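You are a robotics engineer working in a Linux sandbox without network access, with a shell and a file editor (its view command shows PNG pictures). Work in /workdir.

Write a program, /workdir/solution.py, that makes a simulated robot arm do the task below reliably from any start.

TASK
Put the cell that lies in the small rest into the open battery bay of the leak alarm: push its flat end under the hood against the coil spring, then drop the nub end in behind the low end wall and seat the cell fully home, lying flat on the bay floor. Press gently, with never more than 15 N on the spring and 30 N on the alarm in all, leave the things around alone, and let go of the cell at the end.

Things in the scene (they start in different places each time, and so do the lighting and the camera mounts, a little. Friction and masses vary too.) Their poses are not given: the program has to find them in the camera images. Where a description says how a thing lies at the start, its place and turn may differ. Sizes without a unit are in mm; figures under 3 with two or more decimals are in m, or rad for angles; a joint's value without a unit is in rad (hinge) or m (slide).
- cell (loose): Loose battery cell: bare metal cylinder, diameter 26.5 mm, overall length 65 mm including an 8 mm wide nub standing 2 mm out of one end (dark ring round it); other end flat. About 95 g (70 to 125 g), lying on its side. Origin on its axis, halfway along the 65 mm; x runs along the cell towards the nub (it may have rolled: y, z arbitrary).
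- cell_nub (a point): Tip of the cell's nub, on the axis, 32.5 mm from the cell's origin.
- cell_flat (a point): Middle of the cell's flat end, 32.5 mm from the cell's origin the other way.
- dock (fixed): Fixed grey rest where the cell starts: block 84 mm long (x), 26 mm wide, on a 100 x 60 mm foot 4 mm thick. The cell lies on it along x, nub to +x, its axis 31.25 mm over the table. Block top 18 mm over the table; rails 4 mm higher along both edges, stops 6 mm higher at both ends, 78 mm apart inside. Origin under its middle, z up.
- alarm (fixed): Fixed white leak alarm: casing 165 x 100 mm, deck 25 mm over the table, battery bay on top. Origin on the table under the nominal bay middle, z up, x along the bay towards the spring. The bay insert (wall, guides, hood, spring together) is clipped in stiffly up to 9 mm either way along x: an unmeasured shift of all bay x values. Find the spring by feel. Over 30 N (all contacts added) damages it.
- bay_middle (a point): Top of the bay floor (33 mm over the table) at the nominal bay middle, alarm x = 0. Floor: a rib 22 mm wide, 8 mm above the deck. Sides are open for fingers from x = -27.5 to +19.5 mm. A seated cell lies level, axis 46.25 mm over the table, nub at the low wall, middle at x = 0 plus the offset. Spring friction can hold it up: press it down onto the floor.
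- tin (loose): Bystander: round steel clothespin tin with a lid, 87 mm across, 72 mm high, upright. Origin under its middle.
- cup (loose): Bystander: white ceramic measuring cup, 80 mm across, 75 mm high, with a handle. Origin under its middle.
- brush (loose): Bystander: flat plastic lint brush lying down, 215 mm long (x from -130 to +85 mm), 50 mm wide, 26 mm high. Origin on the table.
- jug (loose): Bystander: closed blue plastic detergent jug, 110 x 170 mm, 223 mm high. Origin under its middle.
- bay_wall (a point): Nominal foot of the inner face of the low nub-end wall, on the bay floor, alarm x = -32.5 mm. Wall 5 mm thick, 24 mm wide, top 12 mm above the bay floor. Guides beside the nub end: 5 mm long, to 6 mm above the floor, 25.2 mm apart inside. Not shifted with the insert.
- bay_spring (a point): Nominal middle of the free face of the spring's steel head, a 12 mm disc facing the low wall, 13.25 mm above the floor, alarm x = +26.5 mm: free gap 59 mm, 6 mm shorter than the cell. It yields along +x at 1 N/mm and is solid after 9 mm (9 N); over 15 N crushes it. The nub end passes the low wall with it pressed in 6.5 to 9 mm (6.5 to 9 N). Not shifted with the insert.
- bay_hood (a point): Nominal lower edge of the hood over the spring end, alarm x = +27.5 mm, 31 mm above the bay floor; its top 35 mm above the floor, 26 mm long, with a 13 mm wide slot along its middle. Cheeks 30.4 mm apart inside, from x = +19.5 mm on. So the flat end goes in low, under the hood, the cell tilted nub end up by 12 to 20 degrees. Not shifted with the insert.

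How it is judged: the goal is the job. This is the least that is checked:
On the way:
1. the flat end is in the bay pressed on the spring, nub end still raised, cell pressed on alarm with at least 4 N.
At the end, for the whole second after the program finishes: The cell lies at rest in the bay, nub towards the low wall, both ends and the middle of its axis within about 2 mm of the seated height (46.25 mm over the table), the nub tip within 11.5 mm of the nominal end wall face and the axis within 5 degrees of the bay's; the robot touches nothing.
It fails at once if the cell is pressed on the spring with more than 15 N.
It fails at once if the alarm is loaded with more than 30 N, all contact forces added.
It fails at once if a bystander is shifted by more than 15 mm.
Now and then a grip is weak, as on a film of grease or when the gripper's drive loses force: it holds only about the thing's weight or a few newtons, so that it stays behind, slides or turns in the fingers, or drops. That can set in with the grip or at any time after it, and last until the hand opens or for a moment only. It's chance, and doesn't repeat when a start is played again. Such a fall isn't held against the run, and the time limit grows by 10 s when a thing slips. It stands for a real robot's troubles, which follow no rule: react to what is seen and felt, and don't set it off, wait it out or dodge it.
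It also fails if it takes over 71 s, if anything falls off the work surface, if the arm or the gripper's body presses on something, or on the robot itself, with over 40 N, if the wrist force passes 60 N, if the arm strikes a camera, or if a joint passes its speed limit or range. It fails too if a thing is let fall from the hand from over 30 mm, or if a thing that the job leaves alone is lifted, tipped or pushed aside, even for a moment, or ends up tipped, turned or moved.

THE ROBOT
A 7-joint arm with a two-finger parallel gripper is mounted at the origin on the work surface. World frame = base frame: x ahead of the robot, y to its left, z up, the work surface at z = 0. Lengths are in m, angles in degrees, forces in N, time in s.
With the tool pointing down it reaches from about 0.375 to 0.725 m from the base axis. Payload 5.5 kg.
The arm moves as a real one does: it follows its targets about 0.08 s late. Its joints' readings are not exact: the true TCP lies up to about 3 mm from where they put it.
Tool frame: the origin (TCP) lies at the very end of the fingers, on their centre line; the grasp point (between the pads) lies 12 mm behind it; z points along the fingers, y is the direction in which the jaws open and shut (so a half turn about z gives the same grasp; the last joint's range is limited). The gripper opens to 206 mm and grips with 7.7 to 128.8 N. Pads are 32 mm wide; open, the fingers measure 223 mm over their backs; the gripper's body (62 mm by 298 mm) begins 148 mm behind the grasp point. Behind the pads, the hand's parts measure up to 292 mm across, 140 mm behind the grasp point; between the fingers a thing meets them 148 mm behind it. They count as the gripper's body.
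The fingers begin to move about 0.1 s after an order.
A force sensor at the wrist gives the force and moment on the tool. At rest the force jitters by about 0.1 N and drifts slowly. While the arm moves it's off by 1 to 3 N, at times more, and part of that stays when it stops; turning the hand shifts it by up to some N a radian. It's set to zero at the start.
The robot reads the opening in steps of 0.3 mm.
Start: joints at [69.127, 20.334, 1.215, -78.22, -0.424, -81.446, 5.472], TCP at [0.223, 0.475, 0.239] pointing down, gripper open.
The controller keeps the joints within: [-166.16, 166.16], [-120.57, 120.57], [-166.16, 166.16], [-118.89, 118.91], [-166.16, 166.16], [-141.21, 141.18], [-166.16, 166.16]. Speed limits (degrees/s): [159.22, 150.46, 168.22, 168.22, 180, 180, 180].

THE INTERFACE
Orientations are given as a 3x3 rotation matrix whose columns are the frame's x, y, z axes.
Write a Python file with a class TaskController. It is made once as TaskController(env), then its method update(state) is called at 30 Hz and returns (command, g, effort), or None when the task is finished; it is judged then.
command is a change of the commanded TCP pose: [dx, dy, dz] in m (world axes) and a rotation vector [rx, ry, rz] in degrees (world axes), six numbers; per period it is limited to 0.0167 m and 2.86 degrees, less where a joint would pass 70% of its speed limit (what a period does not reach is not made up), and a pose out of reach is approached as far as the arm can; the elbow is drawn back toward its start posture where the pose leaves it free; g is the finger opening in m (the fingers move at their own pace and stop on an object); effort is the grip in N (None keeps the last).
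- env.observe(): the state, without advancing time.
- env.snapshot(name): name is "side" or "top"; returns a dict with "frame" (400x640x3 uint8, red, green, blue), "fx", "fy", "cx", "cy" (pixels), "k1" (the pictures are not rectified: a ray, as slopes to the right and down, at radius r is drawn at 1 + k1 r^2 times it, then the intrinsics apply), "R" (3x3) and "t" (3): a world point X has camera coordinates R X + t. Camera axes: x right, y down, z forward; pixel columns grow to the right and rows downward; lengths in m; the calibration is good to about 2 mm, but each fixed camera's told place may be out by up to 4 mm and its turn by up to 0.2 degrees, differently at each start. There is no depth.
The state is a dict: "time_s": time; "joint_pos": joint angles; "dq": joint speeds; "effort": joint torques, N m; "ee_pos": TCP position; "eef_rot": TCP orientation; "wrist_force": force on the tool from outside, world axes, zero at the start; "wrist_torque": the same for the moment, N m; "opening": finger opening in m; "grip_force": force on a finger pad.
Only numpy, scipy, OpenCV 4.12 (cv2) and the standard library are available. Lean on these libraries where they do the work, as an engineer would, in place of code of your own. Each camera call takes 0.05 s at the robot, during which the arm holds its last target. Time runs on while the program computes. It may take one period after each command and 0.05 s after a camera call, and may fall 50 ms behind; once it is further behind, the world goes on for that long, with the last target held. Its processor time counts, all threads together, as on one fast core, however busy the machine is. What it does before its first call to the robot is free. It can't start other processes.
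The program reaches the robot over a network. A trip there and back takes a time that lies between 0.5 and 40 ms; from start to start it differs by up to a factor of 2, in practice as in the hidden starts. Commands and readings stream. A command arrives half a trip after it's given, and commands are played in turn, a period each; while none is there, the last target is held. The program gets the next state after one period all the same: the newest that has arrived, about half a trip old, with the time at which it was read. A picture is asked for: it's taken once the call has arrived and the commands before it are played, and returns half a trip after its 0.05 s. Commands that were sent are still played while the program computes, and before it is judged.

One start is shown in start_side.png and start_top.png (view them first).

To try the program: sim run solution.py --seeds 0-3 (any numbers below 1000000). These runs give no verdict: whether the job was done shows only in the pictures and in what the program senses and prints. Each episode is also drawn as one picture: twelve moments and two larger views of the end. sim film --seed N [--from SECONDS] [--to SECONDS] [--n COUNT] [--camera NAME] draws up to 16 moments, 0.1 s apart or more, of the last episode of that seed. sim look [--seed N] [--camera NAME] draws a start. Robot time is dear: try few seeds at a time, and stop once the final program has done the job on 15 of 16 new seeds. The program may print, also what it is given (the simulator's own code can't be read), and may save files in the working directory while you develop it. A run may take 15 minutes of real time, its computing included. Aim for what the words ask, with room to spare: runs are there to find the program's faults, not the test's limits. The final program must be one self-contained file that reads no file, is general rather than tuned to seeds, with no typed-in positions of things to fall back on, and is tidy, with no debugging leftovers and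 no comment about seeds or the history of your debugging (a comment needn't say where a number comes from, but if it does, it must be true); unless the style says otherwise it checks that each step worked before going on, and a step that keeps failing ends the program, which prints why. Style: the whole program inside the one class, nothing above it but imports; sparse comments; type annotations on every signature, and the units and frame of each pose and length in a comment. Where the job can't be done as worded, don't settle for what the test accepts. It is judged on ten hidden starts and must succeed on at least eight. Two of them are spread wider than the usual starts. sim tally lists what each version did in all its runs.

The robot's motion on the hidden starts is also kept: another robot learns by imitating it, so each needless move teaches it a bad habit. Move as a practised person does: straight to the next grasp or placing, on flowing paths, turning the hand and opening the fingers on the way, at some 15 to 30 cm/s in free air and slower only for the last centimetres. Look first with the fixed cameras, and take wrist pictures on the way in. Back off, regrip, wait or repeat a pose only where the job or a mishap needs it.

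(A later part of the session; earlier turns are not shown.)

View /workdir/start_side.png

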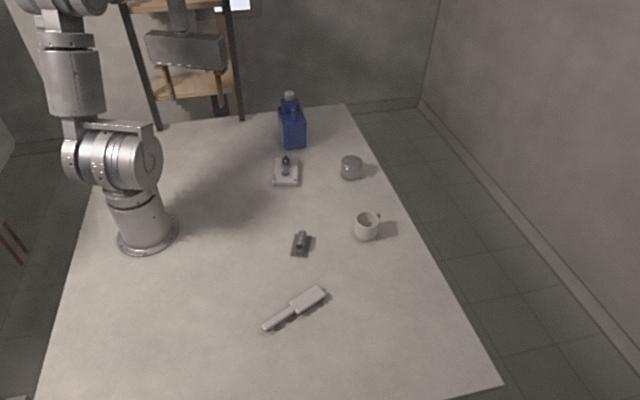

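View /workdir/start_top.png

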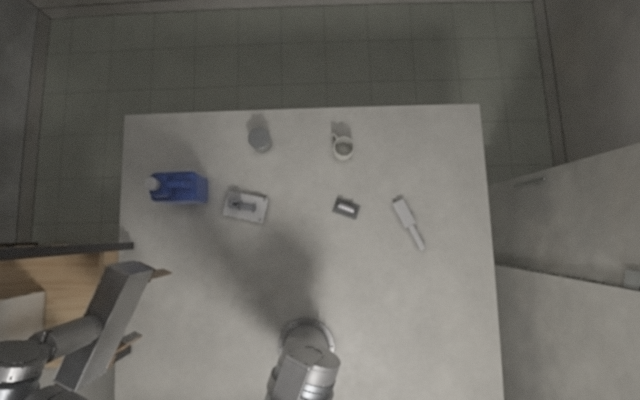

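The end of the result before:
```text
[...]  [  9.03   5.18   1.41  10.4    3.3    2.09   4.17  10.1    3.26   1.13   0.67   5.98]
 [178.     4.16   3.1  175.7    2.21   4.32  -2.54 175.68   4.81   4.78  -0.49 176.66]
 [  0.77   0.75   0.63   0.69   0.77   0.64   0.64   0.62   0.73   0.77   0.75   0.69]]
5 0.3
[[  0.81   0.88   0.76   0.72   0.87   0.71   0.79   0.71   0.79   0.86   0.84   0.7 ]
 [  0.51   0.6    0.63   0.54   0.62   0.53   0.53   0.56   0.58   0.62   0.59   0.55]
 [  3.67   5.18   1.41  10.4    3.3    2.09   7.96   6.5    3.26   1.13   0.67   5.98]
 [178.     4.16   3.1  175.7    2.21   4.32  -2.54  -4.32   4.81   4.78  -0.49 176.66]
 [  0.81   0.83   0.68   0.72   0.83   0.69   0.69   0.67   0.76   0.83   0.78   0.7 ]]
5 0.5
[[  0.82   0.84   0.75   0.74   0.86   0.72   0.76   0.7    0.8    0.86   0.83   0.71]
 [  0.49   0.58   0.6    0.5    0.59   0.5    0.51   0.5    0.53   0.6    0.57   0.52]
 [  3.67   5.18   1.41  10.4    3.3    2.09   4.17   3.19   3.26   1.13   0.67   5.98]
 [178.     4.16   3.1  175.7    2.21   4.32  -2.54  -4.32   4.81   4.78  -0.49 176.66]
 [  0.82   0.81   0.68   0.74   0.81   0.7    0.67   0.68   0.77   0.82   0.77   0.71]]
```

```bash
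cd /workdir; cat > dev/rest.py <<'E'

    def dock_parts(self, slide: float) -> list:
        """Dock frame turned so that x points to the cell's flat end; slide (mm) moves the cell along it."""
        return [self.box("foot", 0, (-50, 50), (-30, 30), (0, 4)), self.box("block", 1, (-42, 42), (-13, 13), (4, 22)),
                self.cell_part(2, np.array([slide, 0, 31.25]), np.eye(3))]

    def alarm_parts(self, shift: float) -> list:
        """Alarm frame; shift (mm) moves the bay insert along x."""
        def insert(name: str, layer: float, x: tuple, y: tuple, z: tuple) -> TaskController.Part:
            return self.box(name, layer, (x[0] + shift, x[1] + shift), y, z)

        parts = [self.box("casing", 0, (-77, 87), (-49.3, 49.3), (0, 25)),
                 self.box("grille", 1, (61.5, 74.5), (-13.5, 13.5), (25, 25.3)),
                 insert("floor", 2, (-40, 48), (-11, 11), (25, 33)), insert("pit", 3, (15, 48), (-15, 15), (33, 33.2)),
                 insert("wall", 4, (-37.5, -32.5), (-12, 12), (33, 45)), insert("back", 4, (48, 53.5), (-15, 15), (25, 68)),
                 insert("coil", 4, (28, 48), (-5.5, 5.5), (40.5, 52)), insert("head", 4, (26.5, 28), (-5.5, 5.5), (40.5, 52))]
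        for k in (-1, 1):
            parts += [self.box(f"screw{k}", 1, (-68, -60), (36 * k, 44 * k), (25, 26)),
                      insert("wall", 4, (-32.5, -27.5), (12.6 * k, 14.7 * k), (25, 39)),
                      insert("cheek", 4, (19.5, 53.5), (15.2 * k, 18.5 * k), (25, 67)),
                      insert("hood", 5, (27.5, 53.5), (6.5 * k, 18 * k), (64, 68))]
        return parts

    def hand_parts(self, opening: float) -> list:
        """Tool frame; opening in m."""
        half = opening * 500
        parts = [self.box("body", 3, (-30, 30), (-148.5, 148.5), (-200, -163))]
        for k in (-1, 1):
            parts += [self.box(f"finger{k}", 1, (-16, 16), (k * (half + 2.5), k * (half + 7.5)), (1, -152),
                               (k * (half + 4.5), k * (half + 13.5))),
                      self.box(f"pad{k}", 1, (-12, 12), (k * half, k * (half + 2.5)), (1, -76)),
                      self.box(f"flange{k}", 2, (-31, 31), (k * (half + 4), k * (half + 41.5)), (-152, -163))]
        return parts

    def plan_view(self, camera: dict, image: np.ndarray, height: float) -> tuple[np.ndarray, np.ndarray]:
        """The image resampled on a 4 mm world grid at that height (m), and the grid's xy (m)."""
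        grid = np.mgrid[0.2:0.9:0.004, -0.6:0.6:0.004].transpose(1, 2, 0)
        uv = self.project(camera, np.dstack([grid, np.full(grid.shape[:2], height)])).astype(np.float32)
        return cv2.remap(image, uv, None, cv2.INTER_LINEAR, borderMode=cv2.BORDER_REPLICATE), grid

    def search(self, height: float, pattern: list, taken: np.ndarray | None) -> tuple[np.ndarray, float]:
        """Rough xy (m) and yaw (degrees) of a pattern of (x from, x to, half width in mm, tone) in the top picture."""
        def band(image: np.ndarray) -> np.ndarray:
            return cv2.GaussianBlur(image, (0, 0), 1) - cv2.GaussianBlur(image, (0, 0), 5)

        plan, grid = self.plan_view(self.top, self.top["frame"].max(2), height)
        plan = cv2.copyMakeBorder(band(np.log(plan.astype(np.float32) + 5)), *[28] * 4, cv2.BORDER_REPLICATE)
        across = np.mgrid[-28:29, -28:29].transpose(1, 2, 0) * 4.0
        yaws, scores = np.arange(0, 180, 10), []
        for yaw in yaws:
            x, y = (across @ self.turn("z", yaw)[:2, :2]).transpose(2, 0, 1)
            template = sum(tone * ((x > x0) & (x < x1) & (abs(y) < half)) for x0, x1, half, tone in pattern)
            scores.append(cv2.matchTemplate(plan, band(np.float32(template)), cv2.TM_CCOEFF_NORMED))
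        scores = np.array(scores)
        reach = np.linalg.norm(grid, axis=2)
        scores[:, (reach < 0.33) | (reach > 0.78)] = -1
        if taken is not None:
            scores[:, np.linalg.norm(grid - taken, axis=2) < 0.08] = -1
        k, i, j = np.unravel_index(scores.argmax(), scores.shape)
        if scores[k, i, j] < 0.45:
            raise self.Failure("the dock or the alarm is not to be seen")
        return grid[i, j], float(yaws[k])

    def locate(self, model: Callable, xy: np.ndarray, yaws: list) -> np.ndarray:
        """Fit a fixed thing near xy (m), from the best of the yaws (degrees), to both first pictures.

        Returns world xy (mm) by the top and by the side camera, yaw, the model's shift (mm) and the light."""
        def scene(values: np.ndarray, k: int) -> tuple:
            return (shaped(values[5]), self.turn("z", values[4]), np.r_[values[2 * k:2 * k + 2] / 1000, 0],
                    values[6:] if values[6:].any() else None)

        def shadow_misfit(light: np.ndarray) -> float:
            total = 0.0
            for k, view in enumerate(views):
                total += np.log(np.abs(view.explain(view.draw(*scene(np.r_[values[:6], light], k)))).mean())
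                total += 0.1 * (view.palette[0, 1].sum() > view.gain * view.backdrop[0, 0].sum())
            return total

        shaped = cache(model)
        steps, spread = np.array([1, 1, 1, 1, 1, 1, 0.06, 0.06]), np.array([20, 20, 20, 20, 20, 8, 0.5, 0.5])
        tries = []
        for yaw in yaws:
            guess = np.r_[xy * 1000, xy * 1000, yaw, 0, 0, 0]
            views = [self.View(camera, *scene(guess, 0)[:3]) for camera in (self.top, self.side)]
            tries.append(self.refine(views, scene, guess, steps, [[0, 1, 4], [2, 3, 4]], 3, spread))
        values = tries[np.argmin([misfit for _, misfit in tries])][0]
        views = [self.View(camera, *scene(values, k)[:3], margin=6) for k, camera in enumerate((self.top, self.side))]
        values[6:] = min((0.8 * self.turn("z", a)[:2, 0] for a in range(0, 360, 45)), key=shadow_misfit)
        return self.refine(views, scene, values, steps, [[0, 1, 4, 5, 6, 7], [2, 3, 4, 5, 6, 7]], 6, spread)[0]

    def survey(self) -> None:
        """Frames of the cell and of the bay floor's middle (world, m), as the side camera places them."""
        self.top, self.side = self.env.snapshot("top"), self.env.snapshot("side")
        xy, yaw = self.search(0.012, [(-50, 50, 30, -1), (-30, 30, 9, 0.6)], None)
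        dock = self.locate(self.dock_parts, xy, [yaw])
        xy, yaw = self.search(0.033, [(-93, 93, 60, -0.5), (-83, 83, 50, 0.55), (-48, 48, 15, -1)], xy)
        alarm = self.locate(self.alarm_parts, xy, [yaw, yaw - 180])
        self.cell_rot, self.bay_rot = self.turn("z", dock[4]), self.turn("z", alarm[4])
        self.cell_seen = (np.r_[dock[2:4], 31.25] + dock[5] * self.cell_rot[:, 0]) / 1000
        self.bay_seen = (np.r_[alarm[2:4], 33] + alarm[5] * self.bay_rot[:, 0]) / 1000
        self.offset = np.r_[dock[2:4] + alarm[2:4] - dock[:2] - alarm[:2], 0] / 4000
        self.note("survey", dock, alarm)

    def sight_hand(self, holding: bool) -> None:
        """Update offset (world, m): where the side camera sees the hand, less where the joints put it."""
        def scene(values: np.ndarray, _: int) -> tuple:
            return parts, rot, pos + np.r_[values / 1000, 0], None

        camera = self.env.snapshot("side")
        after = self.env.observe()
        rot, pos = after["eef_rot"], (self.state["ee_pos"] + after["ee_pos"]) / 2
        self.state = after
        parts = self.hand_parts(after["opening"])
        if holding:
            parts.append(self.cell_part(1, self.held_pos * 1000, self.held_rot))
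        view = self.View(camera, parts, rot, pos + self.offset, self.side["frame"], 5)
        upper = view.draw([self.box("body", 0, (-31, 31), (-160, 160), (-300, -192))], rot, pos + self.offset, None)
        keep = upper[::view.FINE, ::view.FINE].ravel()[view.used] == 0
        view.used, view.weight = view.used[keep], view.weight[keep]
        values, misfit = self.refine([view], scene, self.offset[:2] * 1000, np.ones(2), [[0, 1]], 7, np.full(2, 10.0))
        self.note("sight", values, misfit, snap=(camera, rot, pos, after["opening"], holding))
        if misfit < 0.4:
            self.offset = np.r_[values / 1000, 0]

    def note(self, *args: Any, **kwargs: Any) -> None:
        pass

    # Motion. pos (m) and rot are the TCP pose wanted in the world; every yield is one period.

    def update(self, state: dict) -> tuple[np.ndarray, float, float] | None:
        self.state = state
        self.forces.append(state["wrist_force"])
        try:
            next(self.job)
        except StopIteration:
            return None
        except self.Failure as failure:
            print(f"Stopped: {failure}.")
            return None
        # The joints stick by some mm at the TCP, so steer on the measured pose, against the target of 0.11 s ago.
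        self.trail.append((self.pos, self.rot))
        error = sum(share * np.r_[pos - state["ee_pos"], Rotation.from_matrix(rot @ state["eef_rot"].T).as_rotvec()]
                    for share, (pos, rot) in zip((0.3, 0.7), self.trail))
        speed = np.linalg.norm(self.trail[-1][0] - self.trail[0][0]) / (4 * self.PERIOD)
        error = np.clip(error, -self.TRIM, self.TRIM) * np.interp(speed, (0.04, 0.12), (1, 0))
        self.trim = np.clip(self.trim * (0.97 if speed < 0.08 else 0.8) + 0.15 * error, -self.TRIM, self.TRIM)
        steer = self.trim + 0.6 * error
        pos, rot = self.pos + steer[:3], Rotation.from_rotvec(steer[3:]).as_matrix() @ self.rot
        command = np.r_[pos - self.sent_pos, Rotation.from_matrix(rot @ self.sent_rot.T).as_rotvec(degrees=True)]
        self.sent_pos, self.sent_rot = pos, rot
        return command, self.opening, self.effort

    def wait(self, seconds: float) -> Generator:
        for _ in range(round(seconds / self.PERIOD)):
            yield

    def glide(self, points: list, rot: np.ndarray, speed: float = 0.3, turning: tuple = (0.0, 1.0),
              via: np.ndarray | None = None) -> Generator:
        """Smooth TCP path guided by the points (world, m), peak speed in m/s; turns over that share of the time."""
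        guide = np.array([self.pos, *points])
        degree = min(3, len(guide) - 1)
        knots = np.r_[[0] * degree, np.linspace(0, 1, len(guide) - degree + 1), [1] * degree]
        path = BSpline(knots, guide, degree)(np.linspace(0, 1, 200))
        run = np.r_[0, np.cumsum(np.linalg.norm(np.diff(path, axis=0), axis=1))]
        start, swing = self.rot, Rotation.from_matrix(rot @ self.rot.T).as_rotvec()
        if via is not None and swing @ via < 0 and np.linalg.norm(swing) > 2:
            swing *= 1 - 2 * np.pi / np.linalg.norm(swing)
        angle = np.degrees(np.linalg.norm(swing))
        seconds = max(run[-1] / speed + 0.5 * min(1.0, run[-1] / 0.05), np.sqrt(run[-1] * 9),
                      angle / 48 / (turning[1] - turning[0]), 0.2)
        time = (np.arange(int(np.ceil(seconds / self.PERIOD))) + 0.5) / np.ceil(seconds / self.PERIOD)
        pace = np.sin(np.pi / 2 * np.minimum(np.minimum(time, 1 - time) * max(seconds / 0.5, 2), 1)) ** 2
        turned = (1 - np.cos(np.pi * np.interp(np.cumsum(np.ones_like(time)) / len(time), turning, (0, 1)))) / 2
        for gone, share in zip(np.cumsum(pace) / pace.sum() * run[-1], turned):
            self.pos = np.array([np.interp(gone, run, axis) for axis in path.T])
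            self.rot = Rotation.from_rotvec(swing * share).as_matrix() @ start
            yield

    def arc(self, goal: np.ndarray, share: float, height: float) -> np.ndarray:
        """Point (world, m) that share of the way to goal, kept away from the robot's base."""
        xy = self.pos[:2] + share * (goal - self.pos)[:2]
        least = min(0.48, np.linalg.norm(self.pos[:2]), np.linalg.norm(goal[:2]))
        return np.r_[xy * max(1.0, least / np.linalg.norm(xy)), height]

    def tare(self) -> None:
        self.zero = np.mean(list(self.forces)[-5:], 0)
        self.zero_torque = self.state["wrist_torque"]

    def felt(self, axes: np.ndarray, count: int = 2) -> np.ndarray:
        """Contact force on the tool (N) along the given axes."""
        return (np.mean(list(self.forces)[-count:], 0) - self.zero) @ axes

    @staticmethod
    def beyond(value: float, band: float) -> float:
        return value - float(np.clip(value, -band, band))

    def hand_for(self, cell_pos: np.ndarray, cell_rot: np.ndarray) -> tuple[np.ndarray, np.ndarray]:
        """TCP pose that puts the held cell's middle at that pose (world, m)."""
        rot = cell_rot @ self.held_rot.T
        return cell_pos - rot @ self.held_pos, rot

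    def hand_in_bay(self, place: np.ndarray) -> tuple[np.ndarray, np.ndarray]:
        """TCP pose (world, m) for a place: in the bay frame, the flat face's x at the height of the spring head's
        top, its y and its lowest point's height (all mm), then the nub-up tilt in degrees."""
        x, y, gap, tilt = place
        axes = self.turn("y", tilt)
        z = gap + 13.25 * axes[0, 0]
        flat = np.array([x - (19.25 - z) * np.tan(np.radians(tilt)), y, z])
        return self.hand_for(self.bay_pos + self.bay_rot @ (flat - 32.5 * axes[:, 0]) / 1000, self.bay_rot @ axes)

    def measured_place(self) -> np.ndarray:
        """Inverse of hand_in_bay for the measured TCP pose."""
        rot = self.state["eef_rot"]
        along = self.bay_rot.T @ rot @ self.held_rot[:, 0]
        flat = 1000 * (self.state["ee_pos"] + rot @ self.held_pos - self.bay_pos) @ self.bay_rot + 32.5 * along
        tilt = -np.arcsin(along[2])
        return np.array([flat[0] + (19.25 - flat[2]) * np.tan(tilt), flat[1], flat[2] - 13.25 * np.cos(tilt), np.degrees(tilt)])

    def plan_grip(self) -> None:
        """Cell's pose in the tool frame (m): held a little towards the nub, the hand leaning away from the hood."""
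        lean = self.turn("y", -self.LEAN) @ np.diag([self.facing, -self.facing, -1.0])
        self.held_rot, self.held_pos = lean.T, lean.T @ [0.005, 0, 0] - [0, 0, 0.009]

    def wrist_angle(self, pos: np.ndarray, heading: np.ndarray) -> float:
        """About the last joint's angle (degrees) with the TCP at pos (world, m) and tool x along heading."""
        return float(np.degrees(np.angle(complex(*pos[:2]) / complex(*heading[:2]))))

    # The job.

    def fetch(self) -> Generator:
        self.plan_grip()
        pos, rot = self.hand_for(self.cell_seen - self.offset, self.cell_rot)
        hover, level = pos + [0, 0, 0.045], self.pos[2]
        swing = self.wrist_angle(self.pos, self.rot[:, 0]) - self.wrist_angle(pos, rot[:, 0])
        swing += np.degrees(np.arctan2(pos[1], pos[0]) - np.arctan2(self.pos[1], self.pos[0]))
        self.opening = 0.05
        self.note("reach")
        yield from self.glide([self.arc(pos, 0.35, level), self.arc(pos, 0.7, level), hover + [0, 0, 0.07], hover],
                              rot, turning=(0, 0.92), via=np.array([0, 0, swing]))
        yield from self.wait(0.13)
        self.sight_hand(False)
        cell = self.cell_seen - self.offset
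        pos, rot = self.hand_for(cell, self.cell_rot)
        self.note("down")
        yield from self.glide([pos + [0, 0, 0.02], pos], rot, 0.15)
        self.note("close")
        yield from self.close()
        self.held_pos = self.noted_grip(cell)

    def noted_grip(self, cell: np.ndarray) -> np.ndarray:
        """Cell's middle in the tool frame (m), given where it lay in the world when the fingers shut."""
        return (cell - self.state["ee_pos"]) @ self.state["eef_rot"] * [1, 0, 1]

    def close(self) -> Generator:
        """Shut the fingers softly, giving way sideways to the finger that touches first."""
        self.effort, firm = 10.0, 0
        for step in range(60):
            if step == 4:
                self.tare()
            self.opening = max(0.018, self.opening - (0.003 if self.opening > 0.036 else 0.0015))
            if step > 4:
                side = self.rot[:, 1]
                self.pos = self.pos + side * np.clip(self.beyond(self.felt(side), 0.6) * 4e-5, -3e-4, 3e-4)
            firm += self.state["grip_force"] > 3 and self.state["opening"] < 0.029
            if firm:
                self.effort = self.GRIP
            if firm > 5 or self.state["opening"] < 0.021:
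                break
            yield

    def carry(self) -> Generator:
        self.bay_pos = self.bay_seen - self.offset
        hover, rot = self.hand_in_bay(np.array([-4, 0, 36, 20.0]))
        level = 0.125
        self.note("carry")
        yield from self.glide([np.r_[self.pos[:2], level - 0.02], self.arc(hover, 0.5, level), np.r_[hover[:2], level], hover],
                              rot, turning=(0.12, 0.95))
        yield from self.wait(0.13)
        self.sight_hand(True)
        self.bay_pos = self.bay_seen - self.offset

    def insert(self) -> Generator:
        place = np.array([13, 0, 5.0, 18.0])
        pos, rot = self.hand_in_bay(place)
        self.note("lower")
        yield from self.glide([self.hand_in_bay(np.array([2, 0, 12, 19.0]))[0], pos], rot, 0.15)
        self.note("push")
        touch = []
        for step in range(200):
            if step == 7:
                self.tare()
            force, now = self.felt(self.bay_rot) * (step >= 7), self.measured_place()
            push = -force[0]
            if push > 1.5:
                touch.append(now[0] - push)
            if len(touch) > 3 and now[0] - np.median(touch) > 6.8 or push > 9:
                break
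            goal = np.median(touch) + 7.6 if touch else 45
            place[0] += np.clip((goal - place[0]) * 0.3, 0, 0.4 if not touch else 0.3)
            if place[0] > 44:
                raise self.Failure("no spring")
            place[1] += 0.05 * self.beyond(force[1], 1.0)
            place[2] += 0.04 * self.beyond(force[2] - 0.25 * push, 2.5) - (0.12 if step < 22 else 0)
            place[3] = max(13.5, place[3] - 0.085)
            self.pos, self.rot = self.hand_in_bay(place)
            yield
        spring = np.median(touch)
        self.note("level", spring, np.std(touch), place)
        rate = 0.085
        for step in range(200):
            force = self.felt(self.bay_rot)
            place[0] += np.clip(spring + 7.6 - place[0], -0.1, 0.15) - 0.2 * max(0.0, -force[0] - 10)
            place[1] += 0.05 * self.beyond(force[1], 1.0)
            rate = min(rate + 0.02, 0.4, 0.03 + np.sqrt(0.04 * place[3]))
            if force[2] < 7:
                place[3] = max(0.0, place[3] - rate)
            self.pos, self.rot = self.hand_in_bay(place)
            yield
            if place[3] <= 0:
                break
        self.note("seat", self.measured_place())
        for step in range(90):
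            force = self.felt(self.bay_rot)
            if force[2] > 7:
                break
            place[1] += 0.05 * self.beyond(force[1], 1.0)
            place[2] -= 0.12
            self.pos, self.rot = self.hand_in_bay(place)
            yield
        self.note("release", self.measured_place(), force)
        self.pos = self.state["ee_pos"]
        self.opening = 0.042
        yield from self.wait(0.3)
        self.note("leave")
        yield from self.glide([self.pos - 0.07 * self.rot[:, 2]], self.rot)

    def run(self) -> Generator:
        self.pos, self.rot = self.sent_pos, self.sent_rot = self.state["ee_pos"], self.state["eef_rot"]
        self.trail.extend([(self.pos, self.rot)] * 5)
        self.survey()
        angles = [self.wrist_angle(self.cell_seen, self.cell_rot[:, 0]), self.wrist_angle(self.bay_seen, self.bay_rot[:, 0])]
        self.facing = 1.0 if max(np.abs(angles)) < 145 or min(np.abs(angles)) < 35 else -1.0
        yield from self.fetch()
        yield from self.carry()
        yield from self.insert()
E
cat > dev/build.py <<'E'
c=open('dev/core.py').read()
c=c.replace("from typing import Any","from functools import cache\nfrom typing import Any").replace(", Iterable","").replace("from scipy.spatial","from scipy.interpolate import BSpline\nfrom scipy.spatial")
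c=c.replace("class TaskController:\n",'''class TaskController:
    PERIOD = 1 / 30  # s
    LEAN = 12.0  # degrees between the fingers and the cell's upright
    GRIP = 40.0  # N
    TRIM = np.array([0.003] * 3 + [0.008] * 3)  # largest steering correction: m, rad

    class Failure(Exception):
        pass

''')
c=c.replace("    @staticmethod\n    def project",'''    def __init__(self, env: Any) -> None:
        cv2.setNumThreads(1)
        self.env, self.job = env, self.run()
        self.forces, self.trail = deque(maxlen=8), deque(maxlen=5)
        self.trim = np.zeros(6)
        self.opening, self.effort = 0.206, self.GRIP

    @staticmethod
    def project''')
open('solution.py','w').write(c+open('dev/rest.py').read())
E
python3 dev/build.py
cat > dev/wrap.py <<'E'
import sys,pickle,numpy as np
sys.path.insert(0,'/workdir')
import solution
np.set_printoptions(precision=2,suppress=True,linewidth=200)
class TaskController(solution.TaskController):
    def __init__(s,env):
        super().__init__(env); s.log=[]; s.snaps=[]; s.tag=''
    def note(s,tag,*a,snap=None):
        s.tag=tag
        if snap: s.snaps.append(snap)
        if a: print(f"{s.state['time_s']:.2f}",tag,*[np.round(x,2) if not isinstance(x,str) else x for x in a])
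    def update(s,st):
        r=super().update(st)
        b=hasattr(s,'bay_pos')
        s.log.append(dict(st,tag=s.tag,pos=s.pos,rot=s.rot,place=s.measured_place() if b else np.zeros(4),zero=getattr(s,'zero',np.zeros(3)),g=s.opening))
        if r is None:
            n=f'r{int(s.cell_seen[0]*1e3)}_{int(s.bay_seen[0]*1e3)}'; print('log',n)
            pickle.dump(dict(log=s.log,snaps=s.snaps,top=s.top,side=s.side,bay_rot=s.bay_rot,cell_rot=s.cell_rot,cell=s.cell_seen,bay=s.bay_seen,end=[s.env.snapshot(n) for n in('top','side')]),open(f'/workdir/logs/{n}.pkl','wb'))
        return r
E
cat > dev/off.py <<'E'
import sys,time; sys.path.insert(0,'/workdir')
from wrap import *
class Env:
    def __init__(s,k): s.d=pickle.load(open(f'data/s{k}.pkl','rb')); s.i=int(sys.argv[1])
    def snapshot(s,n): return s.d[n][s.i]
for k in range(12):
    e=Env(k); T=TaskController(e); T.state=e.d['state']; t=time.time(); T.survey(); print(round(time.time()-t,2),end=' ')
E
export OMP_NUM_THREADS=1 OPENBLAS_NUM_THREADS=1; python3 dev/off.py 0;echo; python3 dev/off.py 1
```

```text
0.00 survey [570.5  -32.44 564.39 -37.16 134.79  -3.46  -0.02   0.96] [520.78 162.1  515.71 155.51  62.01  -9.13  -0.86   0.16]
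0.94 0.00 survey [633.2   92.42 636.08  79.35  72.38   3.43   0.61  -0.76] [ 503.45 -265.8   496.27 -261.81  115.93    6.62    0.56   -0.61]
1.0 0.00 survey [ 528.96 -137.27  527.36 -135.55   62.94   -1.89   -0.28   -0.88] [601.72 131.44 599.99 134.89  66.89  -0.96  -0.1   -0.68]
0.82 0.00 survey [521.6   88.08 521.05  82.94  71.07   2.02  -0.57  -0.66] [ 544.48 -232.39  544.35 -233.34   94.26   -1.71   -0.58   -0.76]
0.77 0.00 survey [525.53 258.02 524.75 256.76  58.44  -4.15   0.01   0.98] [ 422.16 -281.34  424.12 -275.89   77.69    2.62    0.11   -0.71]
0.9 0.00 survey [ 645.19 -172.87  646.74 -174.45   76.9    -0.9     0.95   -0.03] [575.19  93.57 573.26  92.23  65.76   6.19   0.94   0.23]
0.91 0.00 survey [ 554.99 -196.04  557.92 -194.11   90.59    3.1     0.81   -0.19] [432.13 234.17 437.77 234.27  82.06   6.67   0.97   0.04]
0.86 0.00 survey [474.62 158.25 472.6  158.68  88.21  -1.01  -0.91  -0.1 ] [ 592.49 -212.1   590.19 -210.32   74.42   -3.77   -0.76   -0.29]
0.86 0.00 survey [ 566.57 -118.39  565.33 -124.13  101.9    -0.24    0.62    0.61] [408.44 308.62 406.57 296.82 105.8   -5.82   0.52   0.91]
0.89 0.00 survey [475.78  54.94 465.83  54.64 131.47  -0.74  -0.45   0.43] [ 474.76 -187.31  465.82 -188.05  105.65    3.03    0.2    -0.81]
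0.94 0.00 survey [ 452.45 -276.13  451.17 -271.06   89.67   -4.33    0.04    0.89] [558.95 173.68 556.02 179.36  70.88   5.01   0.79  -0.45]
0.87 0.00 survey [ 588.26 -194.2   593.31 -193.06   39.35   -0.68    0.77    0.23] [586.54 207.87 589.46 206.07  63.22  -3.62   0.82   0.56]
0.9 
0.00 survey [570.44 -32.09 564.2  -36.31 134.67  -4.17   0.02   0.99] [520.59 161.79 515.52 155.43  62.14  -8.93  -0.87   0.27]
0.94 0.00 survey [632.83  92.44 636.17  79.31  72.31   3.77   0.62  -0.75] [ 503.55 -266.23  496.88 -262.79  115.86    7.04    0.54   -0.61]
1.01 0.00 survey [ 529.1  -137.16  527.39 -135.64   62.97   -1.97   -0.27   -0.89] [601.58 131.44 599.99 134.91  66.94  -1.12  -0.1   -0.68]
0.91 0.00 survey [521.75  87.9  521.19  82.03  70.98   2.68  -0.59  -0.67] [ 544.55 -232.42  544.33 -233.43   94.26   -1.66   -0.57   -0.76]
0.82 0.00 survey [526.01 257.9  525.   256.74  58.41  -4.61   0.06   1.12] [ 422.12 -281.48  424.08 -276.13   77.64    2.82    0.11   -0.7 ]
0.93 0.00 survey [ 645.25 -173.    646.81 -174.69   76.98   -0.83    0.94   -0.02] [575.1   93.4  573.26  92.12  65.78   6.14   0.94   0.23]
0.9 0.00 survey [ 554.84 -196.19  557.96 -194.32   90.6     3.34    0.82   -0.19] [432.27 234.2  437.64 234.52  81.99   6.69   0.95   0.05]
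0.85 0.00 survey [474.73 158.14 472.77 158.63  88.31  -1.01  -0.92  -0.09] [ 592.67 -212.14  590.18 -210.34   74.42   -3.74   -0.77   -0.29]
0.87 0.00 survey [ 566.51 -118.38  565.38 -124.1   101.89   -0.23    0.63    0.62] [408.43 308.21 406.71 296.54 105.72  -5.69   0.52   0.93]
0.91 0.00 survey [475.89  54.86 465.54  53.39 131.7   -0.32  -0.49   0.39] [ 474.68 -187.37  465.8  -187.94  105.55    2.94    0.22   -0.81]
0.98 0.00 survey [ 452.26 -276.24  451.07 -271.12   89.79   -4.54    0.05    0.87] [559.1  173.85 556.14 179.66  70.72   4.68   0.78  -0.45]
0.89 0.00 survey [ 588.13 -194.25  593.19 -193.67   39.38   -0.72    0.77    0.23] [586.55 208.   589.31 205.72  63.15  -3.69   0.82   0.56]
0.88
```

```bash
cd /workdir; export OMP_NUM_THREADS=1 OPENBLAS_NUM_THREADS=1; python3 - <<'E'
s=open('solution.py').read()
i=s.index("        tries = []"); j=s.index("        views = [self.View(camera, *scene(values, k)[:3], margin=6)")
s=s[:i]+'''        tries = []
        for yaw in yaws:
            values = np.r_[xy * 1000, xy * 1000, yaw, 0, 0, 0]
            move, top_match = self.align(self.top, *scene(values, 0)[:3])
            values[:2] += move
            values = self.refine([self.View(self.top, *scene(values, 0)[:3])], scene, values, steps, [[0, 1, 4, 5]], 3, spread)[0]
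            values[2:4] = values[:2]
            move, side_match = self.align(self.side, *scene(values, 1)[:3])
            values[2:4] += move
            tries.append((top_match + side_match, values))
            self.note("try", top_match, side_match, values)
        values = tries[np.argmax([match for match, _ in tries])][1]
'''+s[j:]
s=s.replace('''    def locate(''','''    def align(self, camera: dict, parts: list, rot: np.ndarray, pos: np.ndarray) -> tuple[np.ndarray, float]:
        """World xy move (mm) from pos (m) that best lays a plain sketch of the parts on the picture, and the match."""
        def band(image: np.ndarray) -> np.ndarray:
            return cv2.resize(view.blur(image, 0.8) - view.blur(image, 5), None, fx=3, fy=3, interpolation=cv2.INTER_CUBIC)

        view = self.View(camera, parts, rot, pos, margin=10)
        tones = np.ones(256, np.float32)
        for part in parts:
            tones[view.first[part.name]:][:len(part.faces)] = self.TONES.get(part.name, 0.6)
        tones[view.first[parts[0].name]:view.top_of_first] *= 0.85
        sketch = cv2.resize(tones[view.draw(parts, rot, pos, None)], view.size, interpolation=cv2.INTER_AREA)
        picture = np.minimum(view.image.max(2) / np.median(view.image.max(2)), 1.15)
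        scores = cv2.matchTemplate(band(picture), band(sketch)[18:-18, 18:-18], cv2.TM_CCOEFF_NORMED)
        _, match, _, best = cv2.minMaxLoc(scores)
        uv = self.project(camera, pos + [[0, 0, 0], [0.001, 0, 0], [0, 0.001, 0]])
        return np.linalg.solve((uv[1:] - uv[0]).T, (np.array(best) - 18) / 3), match

    def locate(''')
s=s.replace('''
    class Failure''','''    TONES = {"casing": 1.03, "grille": 0.9, "screw1": 0.95, "screw-1": 0.95, "cell": 0.85, "hood": 0.7, "floor": 0.7}

    class Failure''')
open('solution.py','w').write(s)
E
python3 dev/off.py 0; cat > dev/cmp.py <<'E'
import pickle,numpy as np
for q in pickle.load(open('dev/Q.pkl','rb')): print(q.round(1))
E
python3 dev/cmp.py
```

```text
0.00 try 0.89 0.82 [570.61 -32.26 564.53 -30.97 134.44  -3.29   0.     0.  ]
0.00 try 0.68 0.84 [521.2  162.57 514.54 155.26  61.64 -10.25   0.     0.  ]
0.00 try 0.62 0.55 [ 526.28  171.15  518.57  166.18 -117.65    3.45    0.      0.  ]
0.00 survey [570.58 -31.7  564.33 -33.63 134.52  -4.9    0.64   0.05] [521.09 162.15 515.37 155.57  62.2  -10.19  -0.62   0.64]
1.05 0.00 try 0.88 0.81 [633.62  91.69 638.1   82.16  72.48   3.93   0.     0.  ]
0.00 try 0.77 0.85 [ 502.86 -264.15  504.43 -277.22  116.95    4.5     0.      0.  ]
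0.00 try 0.63 0.42 [ 488.33 -238.09  499.23 -266.9   -59.54    5.34    0.      0.  ]
0.00 survey [632.95  92.23 636.02  78.48  72.51   3.73   0.72  -0.69] [ 502.86 -265.23  503.76 -274.51  116.18    3.25    0.12   -1.1 ]
1.03 0.00 try 0.91 0.49 [ 528.24 -138.62  518.88 -125.2    63.01   -0.41    0.      0.  ]
0.00 try 0.74 0.84 [600.57 127.73 599.68 130.04  68.13  -0.78   0.     0.  ]
0.00 try 0.58 0.63 [ 605.05  138.82  604.15  141.15 -112.61   -6.07    0.      0.  ]
0.00 survey [ 529.47 -137.06  519.04 -126.4    62.86   -2.49   -0.31   -0.86] [601.63 131.31 599.94 134.79  66.89  -0.98  -0.1   -0.67]
0.94 0.00 try 0.87 0.71 [521.59  86.34 524.47  87.69  70.51   3.28   0.     0.  ]
0.00 try 0.62 0.74 [ 541.61 -232.18  542.06 -235.19   91.49   -6.54    0.      0.  ]
0.00 try 0.53 0.53 [ 543.23 -219.75  544.89 -227.49  -90.54    0.25    0.      0.  ]
0.00 survey [521.55  88.28 521.16  83.2   71.12   1.71  -0.56  -0.65] [ 544.37 -232.47  544.28 -233.69   94.26   -3.01   -0.57   -0.73]
0.95 0.00 try 0.89 0.87 [525.92 258.27 527.2  265.05  58.41  -4.28   0.     0.  ]
0.00 try 0.79 0.82 [ 422.17 -282.73  422.97 -284.3    77.94    4.38    0.      0.  ]
0.00 try 0.67 0.52 [ 427.18 -257.55  425.21 -273.78 -103.73    0.47    0.      0.  ]
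0.00 survey [525.85 257.89 525.09 256.94  58.18  -4.31   0.01   1.18] [ 422.18 -281.39  423.29 -282.68   77.79    5.16    0.15   -0.85]
0.97 0.00 try 0.83 0.83 [ 649.49 -173.64  647.87 -170.12   75.87   -1.21    0.      0.  ]
0.00 try 0.59 0.76 [577.84  91.66 574.17  86.13  68.83   9.13   0.     0.  ]
0.00 try 0.56 0.55 [ 581.53  102.1   578.52  100.55 -111.88   -7.71    0.      0.  ]
0.00 survey [ 645.69 -173.06  646.66 -173.87   76.91   -0.75    0.92   -0.03] [575.33  93.44 573.21  92.15  65.77   6.6    0.92   0.22]
0.99 0.00 try 0.85 0.83 [ 556.01 -196.38  558.25 -190.65   90.17    3.2     0.      0.  ]
0.00 try 0.78 0.89 [433.26 236.1  437.39 235.43  82.19   4.52   0.     0.  ]
0.00 try 0.63 0.61 [436.59 258.08 440.55 255.12 -96.83  -3.36   0.     0.  ]
0.00 survey [ 555.12 -196.35  557.88 -194.19   90.64    3.47    0.81   -0.18] [431.97 233.91 437.47 234.75  81.97   6.71   0.98   0.04]
0.95 0.00 try 0.84 0.83 [473.56 157.34 471.97 164.31  88.08  -0.32   0.     0.  ]
0.00 try 0.65 0.78 [ 586.19 -218.65  587.69 -217.49   72.78    1.69    0.      0.  ]
0.00 try 0.5 0.55 [ 588.82 -212.59  590.   -208.21 -110.45  -10.64    0.      0.  ]
0.00 survey [474.52 158.2  472.73 159.52  88.17  -0.85  -0.91  -0.11] [ 591.86 -212.95  589.85 -211.05   74.45   -4.11   -0.74   -0.25]
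0.97 0.00 try 0.87 0.85 [ 567.46 -117.52  565.63 -120.47  100.91   -0.75    0.      0.  ]
0.00 try 0.66 0.85 [412.78 306.67 409.97 292.86 108.09   0.62   0.     0.  ]
0.00 try 0.58 0.5 [406.6  318.44 403.82 304.5  -71.89  -1.99   0.     0.  ]
0.00 survey [ 566.51 -118.45  565.3  -123.83  101.93   -0.59    0.62    0.61] [408.29 308.5  406.56 296.89 105.69  -6.08   0.53   0.91]
0.94 0.00 try 0.94 0.72 [475.06  54.47 467.95  59.6  131.97  -1.08   0.     0.  ]
0.00 try 0.73 0.83 [ 474.5  -187.47  465.81 -191.82  104.59    2.9     0.      0.  ]
0.00 try 0.65 0.57 [ 470.51 -173.4   463.61 -181.19  -74.69   -3.72    0.      0.  ]
0.00 survey [475.61  55.04 467.11  56.85 131.37  -0.84   0.8   -0.23] [ 474.7  -187.13  465.85 -188.19  105.57    3.04    0.21   -0.86]
0.97 0.00 try 0.89 0.76 [ 452.47 -275.76  450.32 -267.25   90.61   -4.38    0.      0.  ]
0.00 try 0.78 0.87 [559.49 173.86 556.06 178.75  71.35   1.85   0.     0.  ]
0.00 try 0.67 0.66 [ 563.54  187.67  559.77  190.5  -109.45   -6.25    0.      0.  ]
0.00 survey [ 452.59 -275.48  451.19 -270.58   89.5    -5.02   -0.22   -0.63] [558.85 173.67 555.84 178.94  70.82   5.29   0.81  -0.41]
0.94 0.00 try 0.93 0.9 [ 588.87 -193.07  594.78 -187.99   39.52   -2.01    0.      0.  ]
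0.00 try 0.64 0.71 [591.92 211.52 590.72 204.88  59.04  -6.82   0.     0.  ]
0.00 try 0.54 0.51 [ 596.3   220.18  594.69  211.27 -120.04    0.83    0.      0.  ]
0.00 survey [ 588.28 -194.23  593.46 -193.04   39.3    -0.62    0.77    0.23] [586.68 208.04 589.43 206.12  63.28  -3.53   0.82   0.54]
0.97 [ 5.210e+02  1.625e+02  5.137e+02  1.573e+02  6.200e+01 -9.700e+00
  7.000e-01 -3.000e-01]
[ 5.038e+02 -2.669e+02  5.038e+02 -2.735e+02  1.158e+02  1.500e+00
  1.000e-01 -9.000e-01]
[ 6.020e+02  1.314e+02  5.998e+02  1.349e+02  6.690e+01 -8.000e-01
 -1.000e-01 -7.000e-01]
[ 544.3 -232.1  544.7 -233.1   94.3   -2.5   -0.6   -0.8]
[ 4.225e+02 -2.813e+02  4.231e+02 -2.825e+02  7.780e+01  4.800e+00
  2.000e-01 -8.000e-01]
[5.759e+02 9.400e+01 5.732e+02 9.250e+01 6.570e+01 6.000e+00 9.000e-01
 2.000e-01]
[ 4.322e+02  2.343e+02  4.372e+02  2.341e+02  8.250e+01  7.600e+00
  9.000e-01 -1.000e-01]
[ 5.925e+02 -2.120e+02  5.904e+02 -2.098e+02  7.430e+01 -3.800e+00
 -7.000e-01 -3.000e-01]
[408.6 308.9 407.2 296.8 105.2  -6.5   0.5   0.9]
[ 4.747e+02 -1.869e+02  4.661e+02 -1.877e+02  1.052e+02  2.900e+00
  2.000e-01 -8.000e-01]
[ 5.587e+02  1.739e+02  5.550e+02  1.789e+02  7.050e+01  4.200e+00
  9.000e-01 -4.000e-01]
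[ 5.874e+02  2.086e+02  5.898e+02  2.074e+02  6.330e+01 -4.400e+00
  8.000e-01  5.000e-01]
```

```bash
cd /workdir; export OMP_NUM_THREADS=1 OPENBLAS_NUM_THREADS=1; python3 - <<'E'
s=open('solution.py').read()
s=s.replace('''            self.note("try", top_match, side_match, values)\n''','')
s=s.replace('''        views = [self.View(camera, *scene(values, k)[:3], margin=6)''','''        if apart is not None:
            view = self.View(self.side, *scene(values, 1)[:3])
            tries = [self.refine([self.View(self.top, *scene(values, 0)[:3]), view], scene, guess, steps, [[], [2, 3]], 4, spread)
                     for guess in (values, np.r_[values[:2], values[:2] + apart, values[4:]])]
            values = tries[np.argmin([misfit for _, misfit in tries])][0]
        views = [self.View(camera, *scene(values, k)[:3], margin=6)''')
s=s.replace("[self.View(self.top, *scene(values, 0)[:3]), view]","[None, view]").replace('''                left = view.explain(view.draw(*scene(values, k)))
                size''','''                if not act:
                    continue
                left = view.explain(view.draw(*scene(values, k)))
                size''')
s=s.replace("yaws: list) -> np.ndarray","yaws: list, apart: np.ndarray | None) -> np.ndarray")
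s=s.replace('''        xy, yaw = self.search(0.012, [(-50, 50, 30, -1), (-30, 30, 9, 0.6)], None)
        dock = self.locate(self.dock_parts, xy, [yaw])
''','''        dock_xy, dock_yaw = self.search(0.012, [(-50, 50, 30, -1), (-30, 30, 9, 0.6)], None)
''').replace('(-48, 48, 15, -1)], xy)','(-48, 48, 15, -1)], dock_xy)').replace('''[yaw, yaw - 180])
''','''[yaw, yaw - 180], None)
        dock = self.locate(self.dock_parts, dock_xy, [dock_yaw], alarm[2:4] - alarm[:2])
''')
s=s.replace('"cell": 0.85','"cell": 0.7').replace("np.array([1, 1, 1, 1, 1, 1, 0.06, 0.06])","np.array([1.6, 1.6, 1.5, 2.2, 1.5, 2, 0.08, 0.08])").replace("/ steps, -4, 4)","/ steps, -2.5, 2.5)").replace("< 0.15:","< 0.1:")
s=s.replace("* 1000, np.ones(2), [[0, 1]]","* 1000, np.array([1.5, 2.0]), [[0, 1]]")
open('solution.py','w').write(s)
E
python3 dev/off.py 0; sim run dev/wrap.py --seeds 1-2
```

```text
0.00 survey [569.97 -31.56 564.09 -33.58 134.37  -5.44   0.4   -0.59] [520.93 162.14 515.37 155.8   62.11 -10.1   -0.61   0.64]
0.89 0.00 survey [633.26  92.31 636.05  78.48  72.48   3.69   0.71  -0.72] [ 502.71 -264.64  504.12 -274.97  115.85    3.94   -0.49    0.19]
0.98 0.00 survey [ 529.04 -137.19  527.51 -135.1    62.96   -2.25   -0.28   -0.87] [601.71 131.34 599.99 134.81  66.84  -0.89  -0.1   -0.67]
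0.91 0.00 survey [521.64  87.98 521.12  82.3   71.     2.47  -0.58  -0.66] [ 544.32 -232.54  544.23 -233.52   94.3    -2.71   -0.56   -0.74]
0.86 0.00 survey [526.23 257.64 524.79 256.65  58.16  -4.47   0.01   1.32] [ 422.21 -281.32  423.35 -282.82   77.84    5.09    0.15   -0.85]
0.93 0.00 survey [ 645.2  -172.86  646.82 -174.86   76.93   -0.95    0.94   -0.02] [575.42  93.5  573.19  92.09  65.73   6.59   0.92   0.22]
0.92 0.00 survey [ 554.87 -196.34  557.85 -194.44   90.64    3.48    0.82   -0.18] [431.93 233.72 437.66 234.49  81.89   7.04   0.97   0.04]
0.93 0.00 survey [474.57 158.23 472.74 159.15  88.2   -0.91  -0.91  -0.11] [ 591.95 -212.74  590.05 -210.71   74.39   -4.16   -0.74   -0.27]
0.91 0.00 survey [ 566.96 -118.31  565.22 -124.86  101.97    0.32    0.63    0.63] [408.43 308.46 406.53 296.38 105.72  -6.09   0.54   0.92]
0.92 0.00 survey [476.17  54.44 465.84  52.92 131.35   0.11  -1.11  -0.01] [ 474.67 -187.09  465.85 -188.17  105.57    3.18    0.21   -0.86]
0.99 0.00 survey [ 452.44 -276.18  451.15 -271.     89.58   -4.68    0.05    0.89] [558.85 173.6  555.84 179.05  70.82   5.2    0.8   -0.4 ]
0.9 0.00 survey [ 588.28 -194.13  593.48 -193.31   39.26   -0.77    0.76    0.23] [586.87 208.26 589.58 206.59  63.31  -3.41   0.82   0.53]
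0.96 seed 1: ran (14.32 s, 0.74 s of it while the program computed)
  peaks (forces smoothed over 0.04 s; joint_speed as a share of its limit): {'wrist_N': 20.01, 'joint_speed': 0.28}
  printed:
    0.00 survey [633.01  92.12 636.1   78.44  72.53   3.99   0.78  -0.51] [ 502.86 -265.    503.78 -274.59  116.21    2.91    0.13   -1.11]
    3.62 sight [ 0.68 -4.94] 0.12
    7.28 sight [-0.43 -4.12] 0.15
    9.61 level 23.38 0.32 [30.69 -0.09  2.36 13.66]
    11.11 seat [30.73 -0.16  2.27  0.25]
    11.81 release [30.95  0.02  1.26 -0.04] [-7.31  1.02  9.1 ]
    log r637_502
seed 2: ran (15.2 s, 0.59 s of it while the program computed)
  peaks (forces smoothed over 0.04 s; joint_speed as a share of its limit): {'wrist_N': 14.45, 'joint_speed': 0.3}
  printed:
    0.00 survey [ 529.23 -137.21  527.54 -135.     63.     -2.29   -0.27   -0.87] [601.66 131.2  599.93 134.81  66.89  -0.76  -0.1   -0.67]
    3.88 sight [3.69 3.85] 0.12
    7.25 sight [4.34 7.21] 0.14
    10.05 level 30.44 0.38 [37.8   0.38  2.36 13.5 ]
    11.55 seat [37.85  0.52  2.33  0.2 ]
    12.62 release [38.48  0.18 -0.1  -0.07] [-7.99  0.41  9.23]
    log r526_599
seed 1 drawn, picture: /workdir/pics/film_16_1.png
seed 2 drawn, picture: /workdir/pics/film_16_2.png
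2 run
```

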